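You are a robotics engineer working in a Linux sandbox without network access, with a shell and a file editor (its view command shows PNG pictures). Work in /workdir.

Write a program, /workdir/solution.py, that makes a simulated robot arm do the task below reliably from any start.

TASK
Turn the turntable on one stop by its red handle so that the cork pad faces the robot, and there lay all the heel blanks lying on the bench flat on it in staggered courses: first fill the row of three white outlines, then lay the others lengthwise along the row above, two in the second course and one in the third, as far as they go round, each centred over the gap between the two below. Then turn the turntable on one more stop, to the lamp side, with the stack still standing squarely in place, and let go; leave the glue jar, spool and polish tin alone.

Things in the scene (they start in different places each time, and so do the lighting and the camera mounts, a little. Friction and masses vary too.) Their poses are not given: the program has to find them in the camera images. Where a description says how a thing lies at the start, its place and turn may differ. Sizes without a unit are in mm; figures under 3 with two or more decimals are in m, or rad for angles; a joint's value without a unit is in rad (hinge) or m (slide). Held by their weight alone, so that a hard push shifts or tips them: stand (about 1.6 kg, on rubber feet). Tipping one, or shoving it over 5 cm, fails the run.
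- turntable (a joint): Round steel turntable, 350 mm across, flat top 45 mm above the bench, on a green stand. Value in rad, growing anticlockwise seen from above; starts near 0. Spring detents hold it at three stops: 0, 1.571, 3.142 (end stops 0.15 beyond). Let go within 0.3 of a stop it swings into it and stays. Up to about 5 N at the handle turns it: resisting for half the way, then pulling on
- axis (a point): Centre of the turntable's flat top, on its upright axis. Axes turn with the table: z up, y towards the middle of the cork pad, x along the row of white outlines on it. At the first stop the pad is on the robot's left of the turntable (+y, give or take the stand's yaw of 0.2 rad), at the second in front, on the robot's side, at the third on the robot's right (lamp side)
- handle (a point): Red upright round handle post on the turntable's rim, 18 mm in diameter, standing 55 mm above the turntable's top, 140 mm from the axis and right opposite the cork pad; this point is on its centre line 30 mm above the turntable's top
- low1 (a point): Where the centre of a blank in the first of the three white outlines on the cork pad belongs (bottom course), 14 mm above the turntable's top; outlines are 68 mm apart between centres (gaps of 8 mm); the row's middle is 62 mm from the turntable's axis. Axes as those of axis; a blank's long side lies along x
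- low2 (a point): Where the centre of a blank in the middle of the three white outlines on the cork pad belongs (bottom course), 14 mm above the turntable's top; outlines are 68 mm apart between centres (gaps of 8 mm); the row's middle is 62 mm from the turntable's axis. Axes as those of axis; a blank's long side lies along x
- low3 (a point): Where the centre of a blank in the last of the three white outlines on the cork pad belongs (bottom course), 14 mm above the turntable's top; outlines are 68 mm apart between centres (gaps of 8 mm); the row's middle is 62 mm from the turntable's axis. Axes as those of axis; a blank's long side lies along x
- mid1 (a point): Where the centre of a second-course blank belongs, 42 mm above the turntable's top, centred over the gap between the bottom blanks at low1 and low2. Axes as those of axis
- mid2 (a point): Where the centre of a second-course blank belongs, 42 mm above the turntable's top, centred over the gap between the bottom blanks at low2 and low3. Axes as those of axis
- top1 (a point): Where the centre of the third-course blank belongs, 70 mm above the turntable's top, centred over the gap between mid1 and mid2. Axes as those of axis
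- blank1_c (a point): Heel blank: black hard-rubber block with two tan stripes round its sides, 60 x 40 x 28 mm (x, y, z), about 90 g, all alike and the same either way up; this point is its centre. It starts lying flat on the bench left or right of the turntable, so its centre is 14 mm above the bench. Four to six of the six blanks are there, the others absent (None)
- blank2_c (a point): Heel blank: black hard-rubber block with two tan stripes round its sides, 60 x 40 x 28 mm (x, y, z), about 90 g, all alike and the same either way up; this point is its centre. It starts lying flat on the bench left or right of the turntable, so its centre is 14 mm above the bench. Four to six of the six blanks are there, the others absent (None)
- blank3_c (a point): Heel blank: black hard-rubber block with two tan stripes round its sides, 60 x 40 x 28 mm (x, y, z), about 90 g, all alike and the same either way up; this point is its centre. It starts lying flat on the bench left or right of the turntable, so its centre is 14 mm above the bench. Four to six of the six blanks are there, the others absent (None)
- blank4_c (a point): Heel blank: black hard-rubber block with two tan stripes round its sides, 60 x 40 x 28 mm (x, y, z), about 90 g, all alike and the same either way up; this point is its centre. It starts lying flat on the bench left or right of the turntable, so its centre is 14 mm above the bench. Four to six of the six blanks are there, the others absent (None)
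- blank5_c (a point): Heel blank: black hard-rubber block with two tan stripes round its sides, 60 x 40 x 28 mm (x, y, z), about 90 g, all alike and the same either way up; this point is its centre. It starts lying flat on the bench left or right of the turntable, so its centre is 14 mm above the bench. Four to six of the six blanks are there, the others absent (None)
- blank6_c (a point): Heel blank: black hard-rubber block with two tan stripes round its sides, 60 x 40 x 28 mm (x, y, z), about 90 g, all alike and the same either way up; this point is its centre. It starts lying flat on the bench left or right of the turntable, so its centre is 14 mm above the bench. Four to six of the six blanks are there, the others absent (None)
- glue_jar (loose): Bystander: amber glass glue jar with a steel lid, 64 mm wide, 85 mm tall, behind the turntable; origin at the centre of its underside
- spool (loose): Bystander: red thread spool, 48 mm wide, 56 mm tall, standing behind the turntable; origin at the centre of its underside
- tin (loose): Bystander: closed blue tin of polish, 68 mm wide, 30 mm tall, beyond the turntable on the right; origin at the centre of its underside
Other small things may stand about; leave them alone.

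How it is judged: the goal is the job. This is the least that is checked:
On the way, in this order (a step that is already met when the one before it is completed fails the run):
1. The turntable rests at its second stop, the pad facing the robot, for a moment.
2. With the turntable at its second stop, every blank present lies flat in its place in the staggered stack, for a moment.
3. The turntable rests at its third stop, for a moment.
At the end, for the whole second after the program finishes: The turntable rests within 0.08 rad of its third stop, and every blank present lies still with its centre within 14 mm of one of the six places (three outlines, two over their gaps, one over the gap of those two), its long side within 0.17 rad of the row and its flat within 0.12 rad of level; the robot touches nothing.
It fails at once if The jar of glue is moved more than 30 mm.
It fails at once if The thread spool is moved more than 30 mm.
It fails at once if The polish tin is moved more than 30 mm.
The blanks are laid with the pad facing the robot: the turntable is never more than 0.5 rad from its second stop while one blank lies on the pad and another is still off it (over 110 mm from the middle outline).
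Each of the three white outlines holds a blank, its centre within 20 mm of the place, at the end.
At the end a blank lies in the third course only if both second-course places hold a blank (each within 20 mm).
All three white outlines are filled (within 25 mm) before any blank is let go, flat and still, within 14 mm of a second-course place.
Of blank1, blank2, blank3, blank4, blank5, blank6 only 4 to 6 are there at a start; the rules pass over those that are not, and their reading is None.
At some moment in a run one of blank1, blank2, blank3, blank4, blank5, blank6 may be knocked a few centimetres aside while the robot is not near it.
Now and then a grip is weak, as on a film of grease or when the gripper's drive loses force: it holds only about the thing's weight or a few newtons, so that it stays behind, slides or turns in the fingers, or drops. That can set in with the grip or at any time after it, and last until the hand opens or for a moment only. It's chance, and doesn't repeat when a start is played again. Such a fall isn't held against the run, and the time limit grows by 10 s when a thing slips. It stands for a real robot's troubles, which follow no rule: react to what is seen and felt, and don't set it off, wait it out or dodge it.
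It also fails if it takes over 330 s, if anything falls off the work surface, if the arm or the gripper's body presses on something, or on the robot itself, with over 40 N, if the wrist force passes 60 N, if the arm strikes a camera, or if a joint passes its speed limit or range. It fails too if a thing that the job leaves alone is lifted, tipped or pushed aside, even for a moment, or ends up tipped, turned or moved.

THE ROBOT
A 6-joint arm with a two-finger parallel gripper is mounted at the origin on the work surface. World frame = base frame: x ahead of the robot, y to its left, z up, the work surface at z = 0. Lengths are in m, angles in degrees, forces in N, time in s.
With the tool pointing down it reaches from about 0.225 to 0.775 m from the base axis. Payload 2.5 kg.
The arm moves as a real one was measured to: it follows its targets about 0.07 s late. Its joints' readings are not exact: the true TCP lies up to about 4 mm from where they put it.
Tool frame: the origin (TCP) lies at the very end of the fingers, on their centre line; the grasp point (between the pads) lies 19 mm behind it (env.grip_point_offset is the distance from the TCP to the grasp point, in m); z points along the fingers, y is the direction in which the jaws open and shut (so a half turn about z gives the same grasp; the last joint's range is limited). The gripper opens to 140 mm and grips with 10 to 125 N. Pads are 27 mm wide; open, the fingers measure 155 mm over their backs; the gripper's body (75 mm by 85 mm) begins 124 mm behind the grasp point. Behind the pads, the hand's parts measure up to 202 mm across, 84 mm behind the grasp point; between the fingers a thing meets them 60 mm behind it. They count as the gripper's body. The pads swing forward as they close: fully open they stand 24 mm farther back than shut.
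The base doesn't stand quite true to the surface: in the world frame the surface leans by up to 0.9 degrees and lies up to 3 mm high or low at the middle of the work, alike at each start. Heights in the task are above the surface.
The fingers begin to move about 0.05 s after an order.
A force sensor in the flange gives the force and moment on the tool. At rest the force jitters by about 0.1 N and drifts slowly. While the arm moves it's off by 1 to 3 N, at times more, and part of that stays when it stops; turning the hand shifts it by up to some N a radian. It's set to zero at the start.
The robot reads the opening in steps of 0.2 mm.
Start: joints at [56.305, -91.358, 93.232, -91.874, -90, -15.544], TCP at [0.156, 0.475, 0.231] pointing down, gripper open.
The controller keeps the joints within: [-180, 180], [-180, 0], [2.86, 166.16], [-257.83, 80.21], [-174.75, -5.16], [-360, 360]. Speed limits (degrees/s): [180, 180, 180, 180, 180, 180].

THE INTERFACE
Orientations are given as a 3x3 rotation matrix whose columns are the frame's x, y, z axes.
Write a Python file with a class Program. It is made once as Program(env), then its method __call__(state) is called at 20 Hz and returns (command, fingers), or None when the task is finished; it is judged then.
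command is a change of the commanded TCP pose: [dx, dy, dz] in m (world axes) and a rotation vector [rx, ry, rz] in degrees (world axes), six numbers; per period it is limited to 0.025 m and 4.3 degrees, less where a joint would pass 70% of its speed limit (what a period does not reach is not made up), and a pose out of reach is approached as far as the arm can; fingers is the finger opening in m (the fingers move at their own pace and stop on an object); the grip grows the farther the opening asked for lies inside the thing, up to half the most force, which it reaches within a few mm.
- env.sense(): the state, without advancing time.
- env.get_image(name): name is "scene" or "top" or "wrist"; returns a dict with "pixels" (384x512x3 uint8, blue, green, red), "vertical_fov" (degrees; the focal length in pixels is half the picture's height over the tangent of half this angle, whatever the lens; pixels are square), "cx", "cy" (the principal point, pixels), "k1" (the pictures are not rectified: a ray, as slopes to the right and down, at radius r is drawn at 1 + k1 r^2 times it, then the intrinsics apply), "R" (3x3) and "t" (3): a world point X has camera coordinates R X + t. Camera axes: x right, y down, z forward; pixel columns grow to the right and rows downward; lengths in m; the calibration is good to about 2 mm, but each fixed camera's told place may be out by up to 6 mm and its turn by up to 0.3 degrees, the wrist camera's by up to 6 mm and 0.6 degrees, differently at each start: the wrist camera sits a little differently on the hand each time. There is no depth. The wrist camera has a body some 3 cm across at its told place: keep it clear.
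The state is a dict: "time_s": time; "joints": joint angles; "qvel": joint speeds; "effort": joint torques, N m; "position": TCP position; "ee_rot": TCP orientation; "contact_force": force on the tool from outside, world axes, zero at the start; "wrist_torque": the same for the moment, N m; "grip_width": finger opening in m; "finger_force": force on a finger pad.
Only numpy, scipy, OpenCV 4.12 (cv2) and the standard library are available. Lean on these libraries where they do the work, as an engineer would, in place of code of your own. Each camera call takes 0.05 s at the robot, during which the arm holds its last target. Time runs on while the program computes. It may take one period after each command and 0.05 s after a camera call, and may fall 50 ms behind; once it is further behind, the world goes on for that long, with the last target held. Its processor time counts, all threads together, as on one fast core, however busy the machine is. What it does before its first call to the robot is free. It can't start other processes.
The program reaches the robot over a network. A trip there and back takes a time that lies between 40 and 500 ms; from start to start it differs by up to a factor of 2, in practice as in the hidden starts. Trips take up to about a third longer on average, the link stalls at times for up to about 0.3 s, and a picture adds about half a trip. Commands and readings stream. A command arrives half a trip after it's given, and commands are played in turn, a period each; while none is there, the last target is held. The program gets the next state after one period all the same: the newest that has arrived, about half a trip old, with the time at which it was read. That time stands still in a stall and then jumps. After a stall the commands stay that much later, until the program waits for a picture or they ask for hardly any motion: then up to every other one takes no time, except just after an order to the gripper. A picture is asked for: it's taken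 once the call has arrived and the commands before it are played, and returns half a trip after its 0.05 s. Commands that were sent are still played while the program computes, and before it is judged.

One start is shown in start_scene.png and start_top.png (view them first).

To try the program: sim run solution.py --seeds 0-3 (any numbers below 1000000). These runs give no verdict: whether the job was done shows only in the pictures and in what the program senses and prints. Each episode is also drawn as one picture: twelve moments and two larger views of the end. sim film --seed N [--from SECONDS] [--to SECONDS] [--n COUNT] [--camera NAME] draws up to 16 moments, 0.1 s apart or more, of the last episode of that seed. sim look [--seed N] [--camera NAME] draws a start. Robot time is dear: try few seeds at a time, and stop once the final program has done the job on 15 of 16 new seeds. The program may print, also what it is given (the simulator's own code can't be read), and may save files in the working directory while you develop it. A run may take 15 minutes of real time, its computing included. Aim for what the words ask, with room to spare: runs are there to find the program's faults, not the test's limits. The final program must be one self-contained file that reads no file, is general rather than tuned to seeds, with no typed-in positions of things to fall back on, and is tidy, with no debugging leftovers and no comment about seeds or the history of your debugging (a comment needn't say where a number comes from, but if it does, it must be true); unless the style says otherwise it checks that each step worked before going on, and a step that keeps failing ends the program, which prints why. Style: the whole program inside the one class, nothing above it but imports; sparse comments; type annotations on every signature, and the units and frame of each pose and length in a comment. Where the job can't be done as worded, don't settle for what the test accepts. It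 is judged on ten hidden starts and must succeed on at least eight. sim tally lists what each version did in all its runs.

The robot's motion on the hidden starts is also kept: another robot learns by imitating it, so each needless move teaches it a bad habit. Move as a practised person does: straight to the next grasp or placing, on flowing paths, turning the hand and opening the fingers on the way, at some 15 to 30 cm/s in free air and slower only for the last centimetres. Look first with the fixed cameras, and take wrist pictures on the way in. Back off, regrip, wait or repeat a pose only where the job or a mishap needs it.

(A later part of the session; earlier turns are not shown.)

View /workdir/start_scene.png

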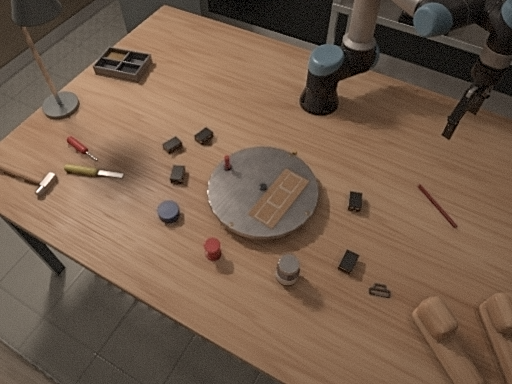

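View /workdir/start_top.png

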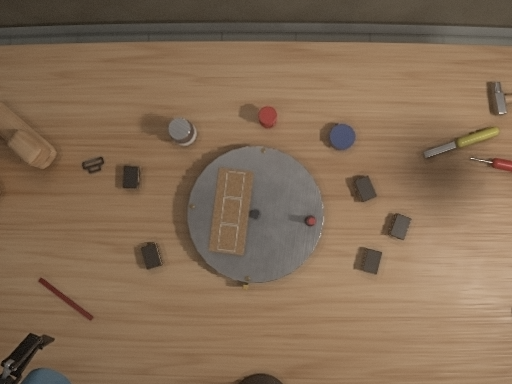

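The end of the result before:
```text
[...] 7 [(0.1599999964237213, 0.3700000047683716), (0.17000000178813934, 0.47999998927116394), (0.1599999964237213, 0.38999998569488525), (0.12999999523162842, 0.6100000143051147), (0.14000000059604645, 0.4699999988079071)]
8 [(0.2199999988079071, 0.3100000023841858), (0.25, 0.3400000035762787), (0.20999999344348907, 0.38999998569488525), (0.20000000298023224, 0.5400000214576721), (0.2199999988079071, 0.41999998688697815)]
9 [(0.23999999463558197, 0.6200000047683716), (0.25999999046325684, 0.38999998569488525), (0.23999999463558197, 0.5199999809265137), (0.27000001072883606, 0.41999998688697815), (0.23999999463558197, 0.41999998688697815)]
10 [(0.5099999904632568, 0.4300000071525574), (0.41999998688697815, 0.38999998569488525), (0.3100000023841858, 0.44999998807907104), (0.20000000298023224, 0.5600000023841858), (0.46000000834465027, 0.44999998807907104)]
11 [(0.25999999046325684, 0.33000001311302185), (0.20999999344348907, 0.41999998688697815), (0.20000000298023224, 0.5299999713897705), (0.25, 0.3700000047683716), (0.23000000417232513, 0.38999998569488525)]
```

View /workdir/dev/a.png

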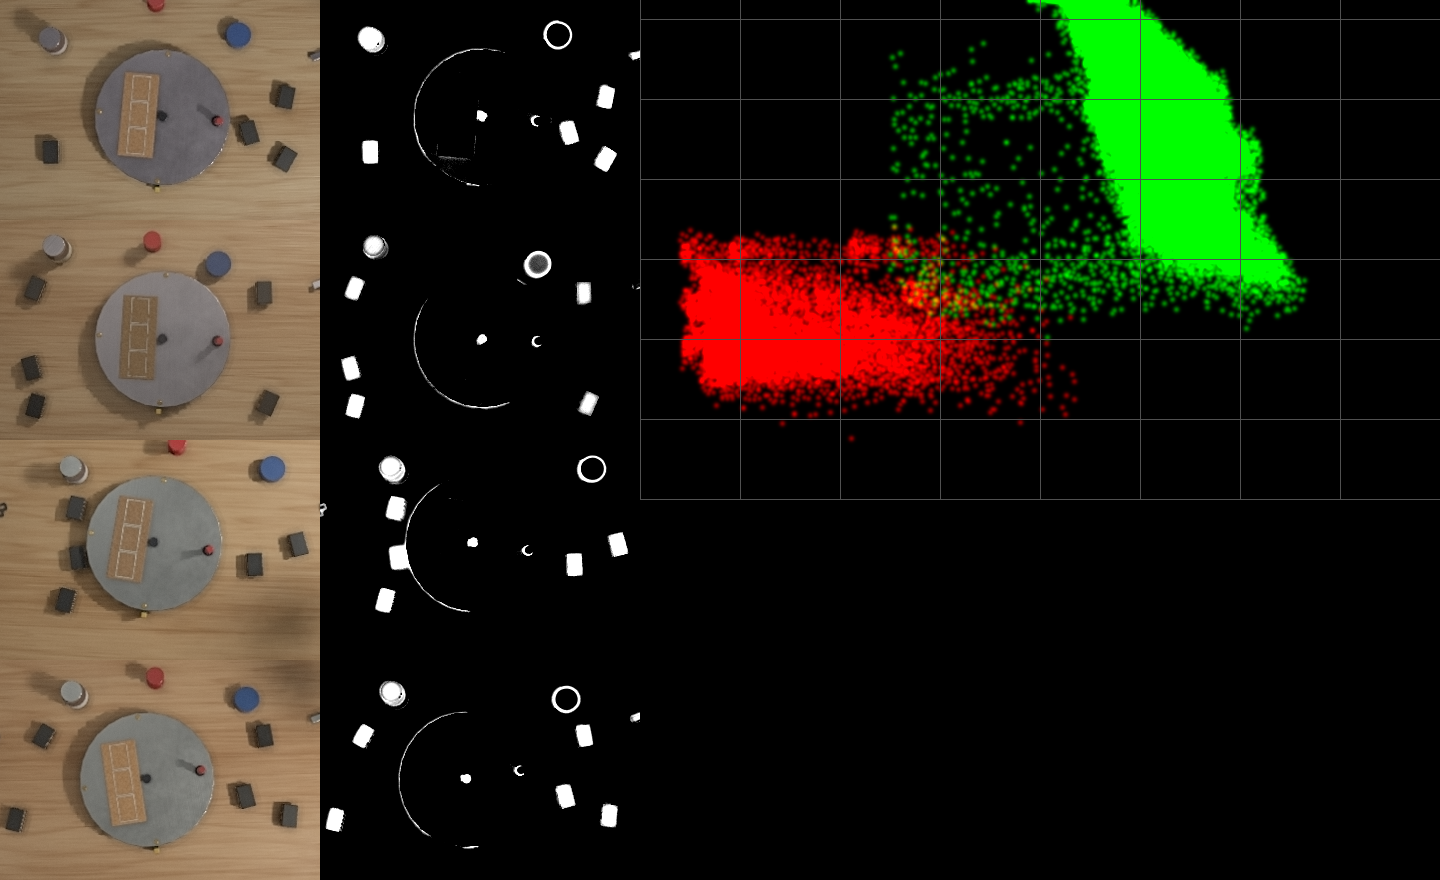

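```bash
cd /workdir; python3 - <<'E'
s=open('solution.py').read()
s=s.replace("np.clip(0.5 + (1.2 - np.abs(view.colour) - 0.8 * view.shade) / 0.4, 0, 1)","np.clip(0.5 + (1.28 - np.maximum(view.colour, -2 * view.colour) - 0.8 * view.shade) / 0.35, 0, 1)")
s=s.replace("least=1700e-6, at_start","least=1000e-6, at_start")
s=s.replace("if fit.score > 0.75 and np.median(view.shade[top]) < 0.68:","if fit.score > max(0.7, 0.5 + 0.5 * np.median(view.shade[top])):")
s=s.replace("""            for k in np.argsort([-fit.gain for fit in fits])[:wanted - before if at_start else 1]:
""","""            for k in np.argsort([-fit.gain for fit in fits])[:None if at_start else 1]:
                if at_start and not self.may_rest(fits[k].pose, 0.0, 0.0):
                    continue
""")
open('solution.py','w').write(s)
E
cat > dev/rec.py <<'E'
import sys,os,time,pickle,traceback; sys.path[:0]=['/workdir','/workdir/dev']
import numpy as np, copy
import solution
np.set_printoptions(precision=1,suppress=True,linewidth=200)
class Program(solution.Program):
    VERB=False
    def __init__(s,env):
        super().__init__(env); s.shots=[]; s.log=[]; s.fits=[]; s.slow=0
    def make_view(s,name,shot):
        v=super().make_view(name,shot)
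        s.close_shot()
        s.cur=dict(name=name,shot=shot,state=s.state,posture=s.posture.copy(),before=s.snap(),fits=[],by=sys._getframe(2).f_code.co_name); s.curv=v
        s.shots.append(s.cur); return v
    def snap(s): return copy.deepcopy(dict(table=s.table,blanks=s.blanks,camera_shift=s.camera_shift,mount=s.mount,bystanders=s.bystanders,count=s.count))
    def close_shot(s):
        if getattr(s,'cur',None) is not None:
            s.cur['after']=s.snap(); s.cur['known']=s.curv.known; s.cur['ev']=None if s.curv.evidence is None else np.uint8(s.curv.evidence*255); s.cur=None
    def fit_blank(s,views,pose,others,*a,**k):
        r=super().fit_blank(views,pose,others,*a,**k)
        if 'yaws' not in k and s.shots: s.shots[-1]['fits'].append(dict(by=sys._getframe(1).f_code.co_name,start=pose,**vars(r)))
        return r
    def calibrate(s,a,b):
        super().calibrate(a,b); print('cal',{k:v*1000 for k,v in s.camera_shift.items()},'rise',round(a.rise*1e3,1),round(b.rise*1e3,1),'dth',round(b.table[2]-a.table[2],3),'n',s.count)
    def pick(s,plan):
        t=s.state['time_s']; d=(plan.grip-s.posture)[:2]*1000
        h=yield from super().pick(plan)
        if s.VERB or plan.axis!=1 or plan.margin<.006 or h is None or not h.sure: print('%.1f pick'%t,plan.grip[:3]*1000,'ax',plan.axis,'margin %.1f'%(plan.margin*1e3),'slot',plan.slot,'corr',d,'sure',plan.blank.sure,'F %.1f'%s.state['finger_force'])
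        return h
    def inspect(s,held):
        t0=s.table.copy(); p0=held.pose[:3,3].copy(); super().inspect(held); f=s.shots[-1]['fits'][0]
        if s.VERB or not held.sure or f['score']<.9: print('%.1f held'%s.state['time_s'],(held.pose[:3,3]-p0)*1000,'dz %.1f score %.2f'%((f['pose']-f['start'])[2,3]*1e3,f['score']),'table',(s.table-t0)*1000)
    def search(s):
        print('%.1f search'%s.state['time_s'],len(s.blanks),s.count); yield from super().search()
        print('%.1f  ->'%s.state['time_s'],[(np.round(b.pose[:3,3]*1000).astype(int).tolist(),b.sure) for b in s.blanks],list(s.filled()))
    def __call__(s,st):
        t=time.process_time()
        try: r=super().__call__(st)
        except Exception: print(traceback.format_exc()); r=None
        s.close_shot()
        s.log.append(dict(st,posture=s.posture.copy(),opening=s.opening,cpu=time.process_time()-t))
        if r is None:
            n='/workdir/dev/run_%d.pkl'%(abs(s.shots[1]['shot']['t'][0])*1e6%1e5); print(n); pickle.dump((s.shots,s.log),open(n,'wb'))
        return r
E
cat > dev/recv.py <<'E'
import sys; sys.path.insert(0,'/workdir/dev')
import rec
class Program(rec.Program):
    VERB=True
E
cat > dev/show.py <<'E'
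from off0 import *
shots,log=pickle.load(open(sys.argv[1],'rb'))
idx=eval(sys.argv[2]) if len(sys.argv)>2 else range(len(shots)); k=float(sys.argv[3]) if len(sys.argv)>3 else 1; ev=len(sys.argv)>4
o=[]
for i in idx:
    s=shots[i]; p=Program(None); p.__dict__.update(s['after']); p.state=s['state']; p.posture=s['posture']
    v=p.make_view(s['name'],s['shot']); v.known=s['known']
    im=draw(p,v,s['shot']['pixels'],k); cv2.putText(im,'%d %s %.1f'%(i,s['by'],s['state']['time_s']),(5,18),0,.6,(0,255,255),2)
    for f in s['fits']:
        if f['by']=='inspect':
            cv2.polylines(im,[cv2.convexHull(np.int32(((p.project(v,p.top_face(f['pose']))+.5)*k-.5)*16))],True,(0,255,255),1,cv2.LINE_AA,4)
    o.append(im)
    if ev and s['ev'] is not None: o.append(draw(p,v,cv2.cvtColor(s['ev'],cv2.COLOR_GRAY2BGR),k))
    print(i,s['name'],s['by'],' '.join('[%s z%d s%.2f v%.1f d%.1f]'%(f['by'][0],f['pose'][2,3]*1e3,f['score'],f['seen'],np.linalg.norm((f['pose']-f['start'])[:3,3])*1e3) for f in s['fits'] if f['seen']>.4))
n=int(4/k)
while len(o)%n: o.append(o[0]*0)
cv2.imwrite('dev/a.png',np.vstack([np.hstack(o[i:i+n]) for i in range(0,len(o),n)]))
E
python3 dev/off0.py | grep -v array | cut -c1-220;  python3 dev/off0.py | grep array | cut -c1-22 | xargs; sim run dev/recv.py --seeds 7
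```

```text
    (0.68 2774 0.88) (0.98 2314 0.30) (0.97 2260 0.44) (0.97 2278 0.35) (0.97 2230 0.34) (0.96 2098 0.46) (0.62 696 0.84) (0.76 459 0.47) (0.61 693 0.84) (0.68 2778 0.88)
    (0.77 2659 1.18) (0.97 2339 0.37) (0.97 2381 0.31) (0.97 2426 0.52) (0.98 2304 0.41) (0.65 -28 0.67) (0.74 2638 1.18) (0.34 -844 0.65)
    (0.75 2677 1.12) (0.98 2343 0.39) (0.97 2265 0.55) (0.98 2266 0.46) (0.98 2134 0.43) (0.96 1987 0.45) (0.34 -867 0.67) (0.45 -858 1.15) (0.73 2616 1.11) (0.72 2665 1.12)
    (0.68 2691 1.02) (0.97 2364 0.37) (0.97 2375 0.52) (0.97 2324 0.42) (0.97 2306 0.33) (0.98 2319 0.39) (0.62 488 1.03) (0.68 2673 1.03) (0.57 481 1.05) (0.45 -706 0.71)
    (0.76 2554 1.13) (0.95 2427 0.36) (0.96 2411 0.34) (0.97 2429 0.44) (0.97 2292 0.37) (0.97 2277 0.37) (0.75 2544 1.13) (0.58 -382 0.61) (0.51 -335 1.13) (0.70 2514 1.13)
    (0.72 2745 0.93) (0.97 2431 0.37) (0.97 2383 0.33) (0.97 2364 0.34) (0.97 2371 0.34) (0.97 2302 0.38) (0.60 -254 0.64) (0.48 -656 1.20) (0.71 2735 0.93) (0.71 2727 0.93)
    (0.74 2744 0.97) (0.97 2343 0.40) (0.97 2375 0.37) (0.97 2293 0.48) (0.97 2284 0.39) (0.97 2276 0.50) (0.97 2311 0.39) (0.63 -69 0.67) (0.53 -352 1.19) (0.49 -372 1.19)
    (0.71 2742 0.78) (0.97 2346 0.56) (0.97 2381 0.48) (0.97 2339 0.40) (0.97 2272 0.46) (0.59 729 0.75) (0.69 166 0.62) (0.62 656 0.76) (0.67 2738 0.78)
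    (0.88 2196 1.07) (0.98 2248 0.34) (0.98 2236 0.40) (0.97 2127 0.49) (0.96 1838 0.51) (0.96 1897 0.62) (0.43 -411 0.71) (0.40 -1046 0.71) (0.33 -605 0.73) (0.30 -989 0.74)
    (0.71 2790 1.07) (0.88 2748 0.39) (0.94 2609 0.47) (0.97 2359 0.61) (0.97 2377 0.37) (0.97 2309 0.48) (0.65 -2 0.66) (0.88 2744 0.39) (0.34 -798 0.66) (0.69 2759 1.07)
    (0.72 2760 1.12) (0.96 2564 0.39) (0.98 2420 0.31) (0.98 2332 0.34) (0.97 2325 0.42) (0.97 2250 0.53) (0.58 -375 0.65) (0.71 2722 1.12) (0.70 2744 1.12) (0.72 2764 1.12)
    (0.75 2666 1.07) (0.97 2404 0.51) (0.97 2276 0.61) (0.97 2238 0.40) (0.97 2214 0.42) (0.97 2190 0.42) (0.60 596 0.89) (0.65 -157 0.62) (0.72 2629 1.07) (0.33 -824 0.61)
dev/s0.pkl 0.25 5 [0.5 dev/s1.pkl 0.19 4 [ 0. dev/s10.pkl 0.23 5 [ 0 dev/s11.pkl 0.24 5 [0. dev/s2.pkl 0.24 5 [ 0. dev/s3.pkl 0.25 5 [0.5 dev/s4.pkl 0.22 6 [0.5 dev/s5.pkl 0.24 4 [ 0. dev/s6.pkl 0.26 5 [ 0. dev/s7.pkl 0.28 5 [0.5 dev/s8.pkl 0.27 5 [0.5 dev/s9.pkl 0.29 5 [0.5
seed 7: ran (22.43 s, 0.75 s of it while the program computed)
  peaks (forces smoothed over 0.04 s; joint_speed as a share of its limit): {'wrist_N': 8.9, 'joint_speed': 0.57}
  printed:
    cal {'wrist': array([ 0.1,  2.8, -0.9]), 'top': array([-1.2, -3. ,  2.3]), 'scene': array([ 8. , -7.5,  0.8])} rise 1.0 0.7 dth 1.567 n 5
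    9.4 pick [501.9 218.8   6. ] ax 0 margin 11.0 slot 0 corr [2.2 1. ] sure True F 9.7
    13.0 held [2.1 1.5 0. ] dz -0.2 score 0.99 table [-0.1  4.7  8.4]
    Traceback (most recent call last):
      File "/workdir/dev/rec.py", line 37, in __call__
        try: r=super().__call__(st)
               ~~~~~~~~~~~~~~~~^^^^
      File "/workdir/solution.py", line 69, in __call__
        return next(self.job, None)
      File "/workdir/solution.py", line 83, in run
        yield from self.build_stack()
      File "/workdir/solution.py", line 156, in build_stack
        held = None if plan is None else (yield from self.pick(plan))
                                          ^^^^^^^^^^^^^^^^^^^^^^^^^^
      File "/workdir/dev/rec.py", line 26, in pick
        h=yield from super().pick(plan)
          ^^^^^^^^^^^^^^^^^^^^^^^^^^^^^
      File "/workdir/solution.py", line 185, in pick
        self.blanks.remove(blank)
        ~~~~~~~~~~~~~~~~~~^^^^^^^
    ValueError: The truth value of an array with more than one element is ambiguous. Use a.any() or a.all()
    
    /workdir/dev/run_7047.pkl
seed 7 drawn, picture: /workdir/pics/film_16_7.png
1 run
```

```bash
cd /workdir; python3 - <<'E'
s=open('solution.py').read()
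s=s.replace("from itertools import product","from dataclasses import dataclass\nfrom itertools import product")
s=s.replace('''        """A step keeps failing."""
''','''        """A step keeps failing."""

    class Blank:
        def __init__(self, pose: np.ndarray, sure: bool = True, close_up: bool = False) -> None:
            self.pose = pose  # of its centre, bench frame
            self.sure = sure  # the pose explains the pictures well
            self.close_up = close_up  # measured in the latest wrist picture
''').replace("from dataclasses import dataclass\n","")
s=s.replace('''    @staticmethod
    def new_blank(pose: np.ndarray, sure: bool = True, close_up: bool = False) -> Record:
        return Record(pose=pose, sure=sure, close_up=close_up, key=object())

''','').replace("self.new_blank(","self.Blank(")
open('solution.py','w').write(s)
E
sim run dev/recv.py --seeds 7; python3 dev/show.py dev/run_7047.pkl
```

View /workdir/dev/a.png

```text
seed 7: ran (90.37 s, 2.6 s of it while the program computed)
  peaks (forces smoothed over 0.04 s; joint_speed as a share of its limit): {'wrist_N': 8.94, 'joint_speed': 0.57}
  printed:
    cal {'wrist': array([ 0. ,  2.8, -0.9]), 'top': array([-1.2, -3. ,  2.3]), 'scene': array([ 8. , -7.5,  0.8])} rise 1.0 0.7 dth 1.567 n 5
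    9.4 pick [501.9 218.8   6. ] ax 0 margin 11.0 slot 0 corr [2.2 1. ] sure True F 10.0
    13.0 held [2.1 2.  0. ] dz 0.1 score 0.99 table [-0.2  4.6  8.3]
    20.2 pick [ 493.1 -238.1    6. ] ax 1 margin 11.0 slot 1 corr [-0.2 -0.1] sure True F 9.4
    23.4 held [-0.6  1.8  0. ] dz -0.6 score 0.99 table [-2.1 -1.1  5.2]
    27.0 pick [390.8 251.    6. ] ax 1 margin 11.0 slot 2 corr [0.4 4.3] sure True F 11.9
    The blank has slid 4 mm in the fingers.
    30.4 held [0.3 1.6 6.2] dz -4.2 score 0.98 table [  4.1  -1.7 -12.8]
    33.8 pick [630.7 233.7   6. ] ax 1 margin 11.0 slot 3 corr [ 2.2 -1.5] sure True F 9.3
    37.3 held [-1.   1.3 -0. ] dz -3.4 score 0.97 table [-2.1 -2.3  3.7]
    40.8 pick [ 546.4 -356.7    6. ] ax 1 margin 11.0 slot 4 corr [-3. -2.] sure True F 9.6
    44.7 held [-0.1  1.3 -0. ] dz -4.0 score 0.99 table [1.5 0.  2.5]
    Putting the blank on the bench to take it afresh.
    49.2 search 4 5
    49.9  -> [([434, -53, 59], True), ([480, 34, 59], True), ([490, 95, 59], True), ([476, -11, 87], True), ([461, 279, 14], np.True_)] [2]
    52.7 pick [476.2 -10.   79. ] ax 1 margin 11.0 slot None corr [-0.2  0.7] sure True F 40.1
    Putting the blank on the bench to take it afresh.
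    59.8 search 4 5
    60.5  -> [([434, -53, 59], True), ([480, 34, 59], True), ([487, 101, 59], True), ([461, 279, 14], np.True_), ([336, -159, 14], np.True_)] []
    62.8 pick [432.5 -52.3  51. ] ax 1 margin 11.0 slot 0 corr [-2.   0.4] sure True F 12.1
    The blank has slid 4 mm in the fingers.
    64.8 held [0.3 1.6 6.2] dz -4.2 score 1.00 table [-4.8  6.5 13.8]
    69.9 pick [462.6 281.8   6. ] ax 1 margin 11.0 slot 3 corr [1.9 3. ] sure True F 11.9
    73.4 held [-0.9  0.7  0. ] dz 0.4 score 0.98 table [ 1.3 -0.2 -4.4]
    76.8 pick [ 336.1 -158.5    6. ] ax 1 margin 11.0 slot 4 corr [-1.9  2.1] sure True F 12.0
    80.2 held [-0.9  0.3  0. ] dz 2.9 score 0.95 table [ 1.8 -0.8 -4. ]
    Done: 5 blanks stacked and the turntable at its third stop.
    /workdir/dev/run_7047.pkl
seed 7 drawn, picture: /workdir/pics/film_17_7.png
1 run
0 wrist survey_start 
1 top survey_start 
2 scene survey_start [e z14 s0.71 v1.0 d0.1] [e z14 s0.88 v1.0 d3.2] [e z14 s0.95 v1.0 d3.2] [e z14 s0.97 v1.0 d3.1] [e z14 s0.97 v1.0 d3.2] [e z14 s0.97 v1.0 d3.2] [e z14 s0.65 v1.0 d0.2] [e z14 s0.88 v1.0 d6.2] [e z14 s0.34 v1.0 d0.3] [e z14 s0.69 v1.0 d8.9]
3 wrist view_table 
4 wrist turn_to_robot 
5 wrist approach [r z14 s0.98 v1.0 d2.4] [r z14 s0.98 v0.9 d4.2] [r z14 s0.99 v1.0 d2.8]
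6 top pick [r z14 s0.94 v0.6 d4.1] [r z14 s0.97 v1.0 d0.6] [r z14 s0.97 v1.0 d0.4]
7 wrist inspect 
8 wrist approach [r z14 s1.00 v1.0 d2.4] [r z59 s0.85 v0.5 d8.6]
9 wrist approach [r z59 s0.97 v0.9 d4.6]
10 wrist approach [r z14 s1.00 v1.0 d0.3] [r z59 s0.86 v0.6 d4.3]
11 top pick [r z14 s0.95 v1.0 d3.7] [r z14 s0.97 v1.0 d2.6] [r z59 s0.81 v1.0 d2.4]
12 wrist inspect [r z59 s0.93 v1.0 d5.8]
13 wrist approach [r z14 s0.99 v1.0 d4.3]
14 top pick [r z14 s0.95 v1.0 d3.7] [r z14 s0.97 v1.0 d0.7] [r z59 s0.89 v1.0 d4.5] [r z59 s0.77 v1.0 d1.5]
15 wrist inspect [r z14 s0.99 v1.0 d3.4]
16 wrist approach [r z14 s0.96 v1.0 d2.6] [r z59 s0.90 v1.0 d3.1]
17 top pick [r z14 s0.97 v1.0 d0.7] [r z59 s0.76 v0.5 d34.4]
18 wrist inspect [r z59 s0.89 v1.0 d0.8] [r z59 s0.80 v1.0 d1.1]
19 wrist approach [r z14 s0.99 v1.0 d3.6]
20 top pick [r z59 s0.82 v0.6 d26.1] [r z59 s0.92 v0.6 d5.6] [r z59 s0.85 v1.0 d2.0] [r z87 s0.97 v1.0 d5.3]
21 wrist inspect [r z59 s0.93 v1.0 d3.0]
22 wrist search 
23 top search 
24 scene search [r z59 s0.89 v1.0 d13.2] [r z59 s0.93 v0.7 d7.2] [r z59 s0.90 v0.8 d4.9] [r z87 s0.96 v1.0 d3.4] [e z14 s0.99 v1.0 d0.7] [e z20 s0.69 v0.9 d0.2] [e z29 s0.61 v1.0 d0.0] [e z59 s0.90 v1.0 d12.3] [e z65 s0.88 v1.0 d15.5] [e z75 s0.59 v1.0 d2.2]
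25 wrist approach [r z59 s0.93 v0.8 d4.1] [r z59 s0.92 v1.0 d5.0] [r z87 s0.96 v0.9 d0.8]
26 top pick [r z14 s0.97 v1.0 d1.1]
27 wrist search 
28 top search 
29 scene search [r z59 s0.86 v1.0 d0.9] [r z59 s0.91 v1.0 d6.8] [r z59 s0.88 v1.0 d7.0] [r z14 s0.97 v1.0 d0.8] [e z14 s0.98 v1.0 d0.2] [e z19 s0.71 v1.0 d0.0] [e z29 s0.55 v1.0 d1.2]
30 wrist approach [r z59 s0.93 v0.9 d2.0] [r z14 s0.99 v1.0 d2.1]
31 top pick [r z59 s0.97 v0.5 d7.1] [r z59 s0.90 v1.0 d0.3] [r z14 s0.97 v1.0 d0.9]
32 wrist inspect [r z14 s0.99 v1.0 d0.7]
33 wrist approach [r z59 s0.96 v1.0 d10.9] [r z59 s0.97 v1.0 d0.7]
34 wrist approach [r z59 s0.84 v1.0 d1.7] [r z59 s0.94 v1.0 d12.5] [r z59 s0.97 v1.0 d1.8]
35 wrist approach [r z59 s0.94 v0.5 d5.3] [r z14 s1.00 v0.9 d3.6]
36 top pick [r z59 s0.90 v1.0 d0.4] [r z14 s0.97 v1.0 d1.6] [r z59 s0.89 v1.0 d1.5]
37 wrist inspect [r z14 s0.99 v1.0 d1.0] [r z59 s0.97 v1.0 d3.7]
38 wrist approach [r z14 s0.99 v1.0 d2.8]
39 top pick [r z59 s0.96 v0.5 d5.7] [r z59 s0.82 v1.0 d3.5] [r z59 s0.94 v0.6 d4.7] [r z87 s1.00 v1.0 d4.2]
40 wrist inspect [r z59 s0.90 v0.4 d6.7] [r z59 s0.95 v0.5 d3.9] [r z87 s0.94 v1.0 d1.2]
41 wrist view_table [r z59 s0.96 v0.4 d9.1] [r z59 s0.99 v0.4 d1.8] [r z87 s1.00 v1.0 d1.0] [r z87 s0.99 v1.0 d1.7]
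42 wrist view_table [r z59 s0.86 v0.4 d5.9] [r z59 s0.87 v0.5 d0.5] [r z87 s0.97 v1.0 d0.9] [r z87 s0.98 v1.0 d0.7]
```

```text
read_image /workdir/dev/a.png failed: ret.returncode=1, ret.stderr=b'convert: the picture is 2048x4224 pixels; each side may be at most 4096\n'
```

```bash
cd /workdir; python3 dev/show.py dev/run_7047.pkl "[3,4,5,7,8,11,12,15,17,18,21,41]" 1 e >/dev/null
```

View /workdir/dev/a.png

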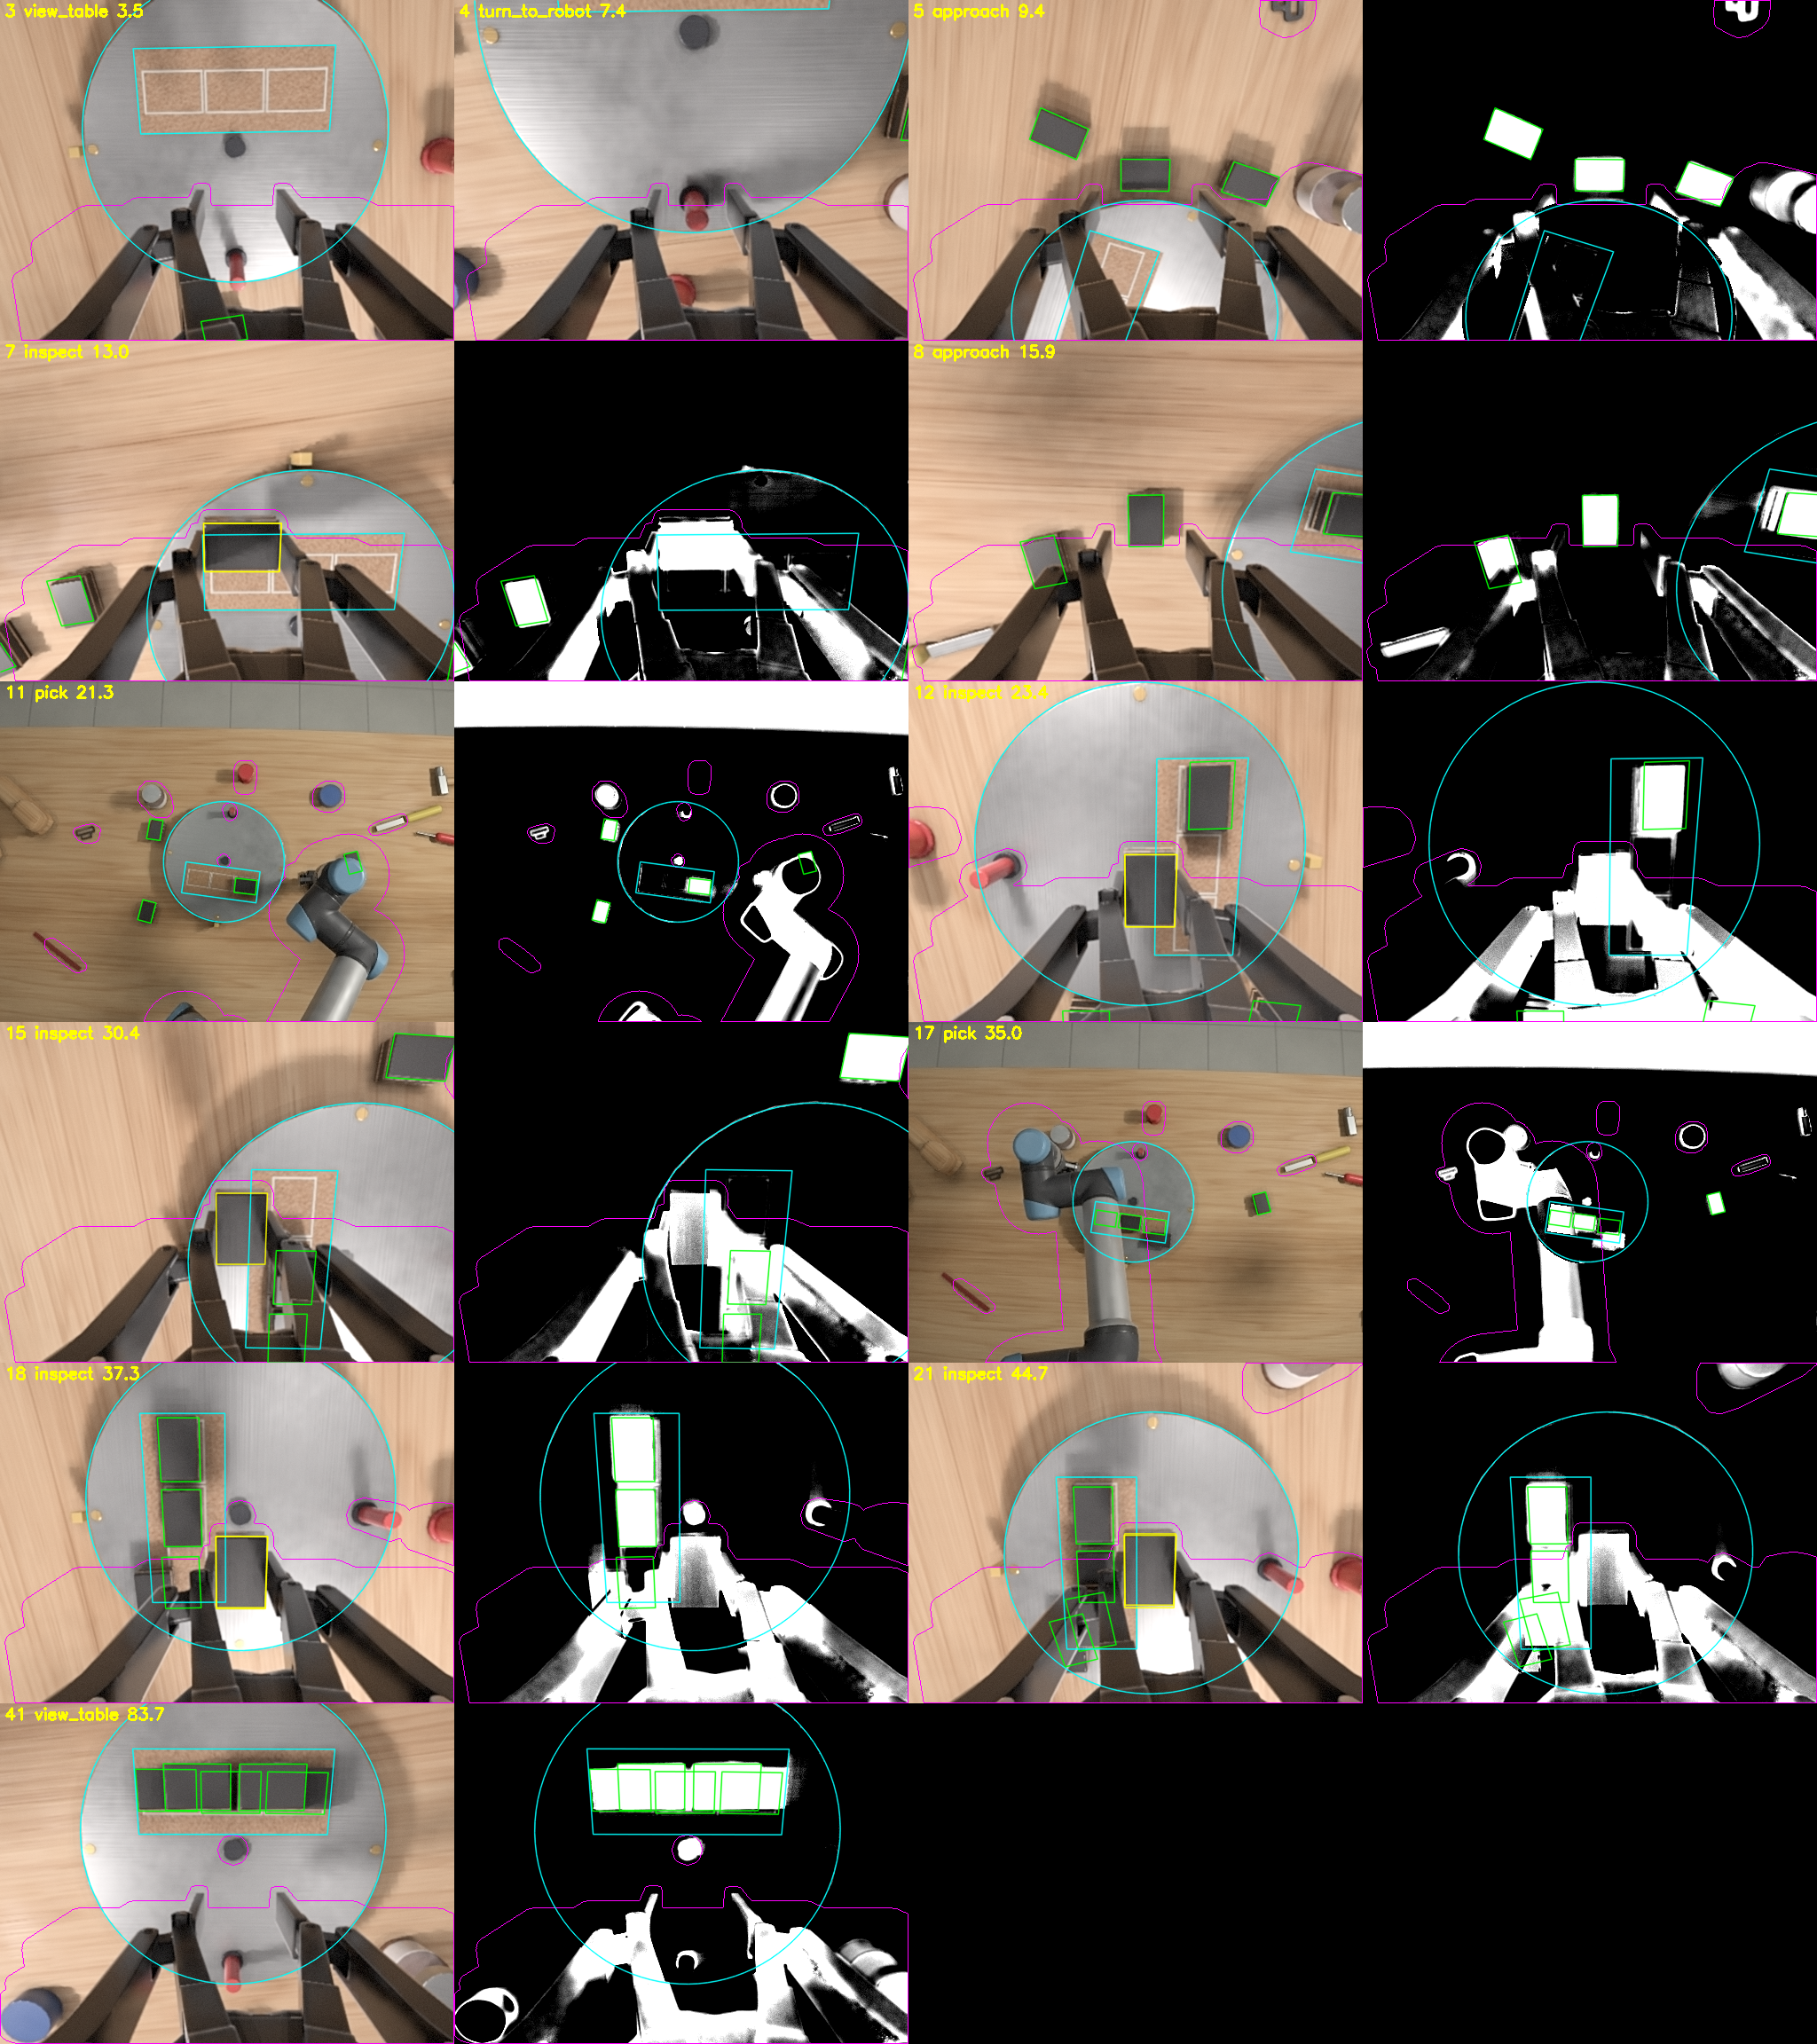

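```bash
cd /workdir; cat > dev/v.py <<'E'
from off0 import *
shots,log=pickle.load(open('dev/run_7047.pkl','rb'))
o=[]
for i,(x,y) in ((41,(130,20)),(12,(180,70)),(18,(110,50)),(25,(130,100)),(33,(130,100)),(40,(130,60)),(8,(262,110)),(22,(0,100))):
    s=shots[i]; p=Program(None); p.__dict__.update(s['after']); p.state=s['state']; p.posture=s['posture']
    v=p.make_view(s['name'],s['shot']); p.mark_blanks(v)
    sl=np.s_[y:y+200,x:x+250]
    o.append(cv2.resize(np.vstack([s['shot']['pixels'][sl],cv2.applyColorMap(np.clip(v.colour[sl]*170,0,255).astype(np.uint8),cv2.COLORMAP_TURBO)]),None,fx=2,fy=2,interpolation=cv2.INTER_CUBIC))
cv2.imwrite('dev/a.png',np.vstack([np.hstack(o[:4]),np.hstack(o[4:])]))
for i,s in enumerate(shots):
    if s['name']=='wrist' and s['by'] in('inspect','view_table','turn_to_robot'):
        p=Program(None); p.__dict__.update(s['before']); p.state=s['state']; p.posture=s['posture'];p.camera_shift=shots[-1]['after']['camera_shift']
        v=p.make_view(s['name'],s['shot']); r=p.fit_table(v,p.table)
        print(i,'yaw %d'%np.degrees(s['posture'][3]),'lag',(v.hand[:3,3]-s['posture'][:3])*1e3, r and (r.table*1000,round(r.rise*1e3,1),r.hits.sum(),len(r.hits)))
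E
python3 dev/v.py
```

View /workdir/dev/a.png

```text
3 yaw 82 lag [-0.236  0.112 -0.107] (array([ 543.193,   21.372, 1462.202]), np.float64(0.2), np.int64(170), 170)
4 yaw 172 lag [-0.008  0.004 -0.003] (array([ 543.193,   21.418, 3029.317]), np.float64(-0.2), np.int64(78), 79)
7 yaw 173 lag [-0.037  0.025 -0.054] (array([ 543.235,   26.619, 3034.972]), np.float64(-1.1), np.int64(57), 62)
12 yaw 264 lag [-0.112 -0.028 -0.085] (array([ 540.987,   24.905, 3042.376]), np.float64(-0.3), np.int64(118), 121)
15 yaw 84 lag [-0.054  0.027 -0.063] (array([ 545.234,   23.279, 3030.548]), np.float64(-2.3), np.int64(63), 63)
18 yaw 83 lag [-0.046 -0.053 -0.05 ] (array([ 543.026,   20.98 , 3033.734]), np.float64(0.0), np.int64(115), 119)
21 yaw 83 lag [-0.103  0.073 -0.101] (array([ 544.513,   20.986, 3035.792]), np.float64(-0.6), np.int64(106), 106)
32 yaw 263 lag [ 0.057 -0.083 -0.002] (array([ 539.967,   27.44 , 3046.093]), np.float64(-0.2), np.int64(68), 69)
37 yaw 264 lag [-0.078  0.013 -0.091] (array([ 541.027,   27.285, 3045.137]), np.float64(0.4), np.int64(95), 96)
40 yaw 264 lag [-0.166 -0.083 -0.088] (array([ 542.728,   26.587, 3042.161]), np.float64(0.3), np.int64(106), 110)
41 yaw 174 lag [-0.076  0.006 -0.065] (array([ 544.223,   23.322, 3040.771]), np.float64(-0.2), np.int64(152), 154)
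42 yaw 264 lag [0.029 0.007 0.017] (array([ 542.012,   24.171, 4622.976]), np.float64(0.0), np.int64(149), 152)
```

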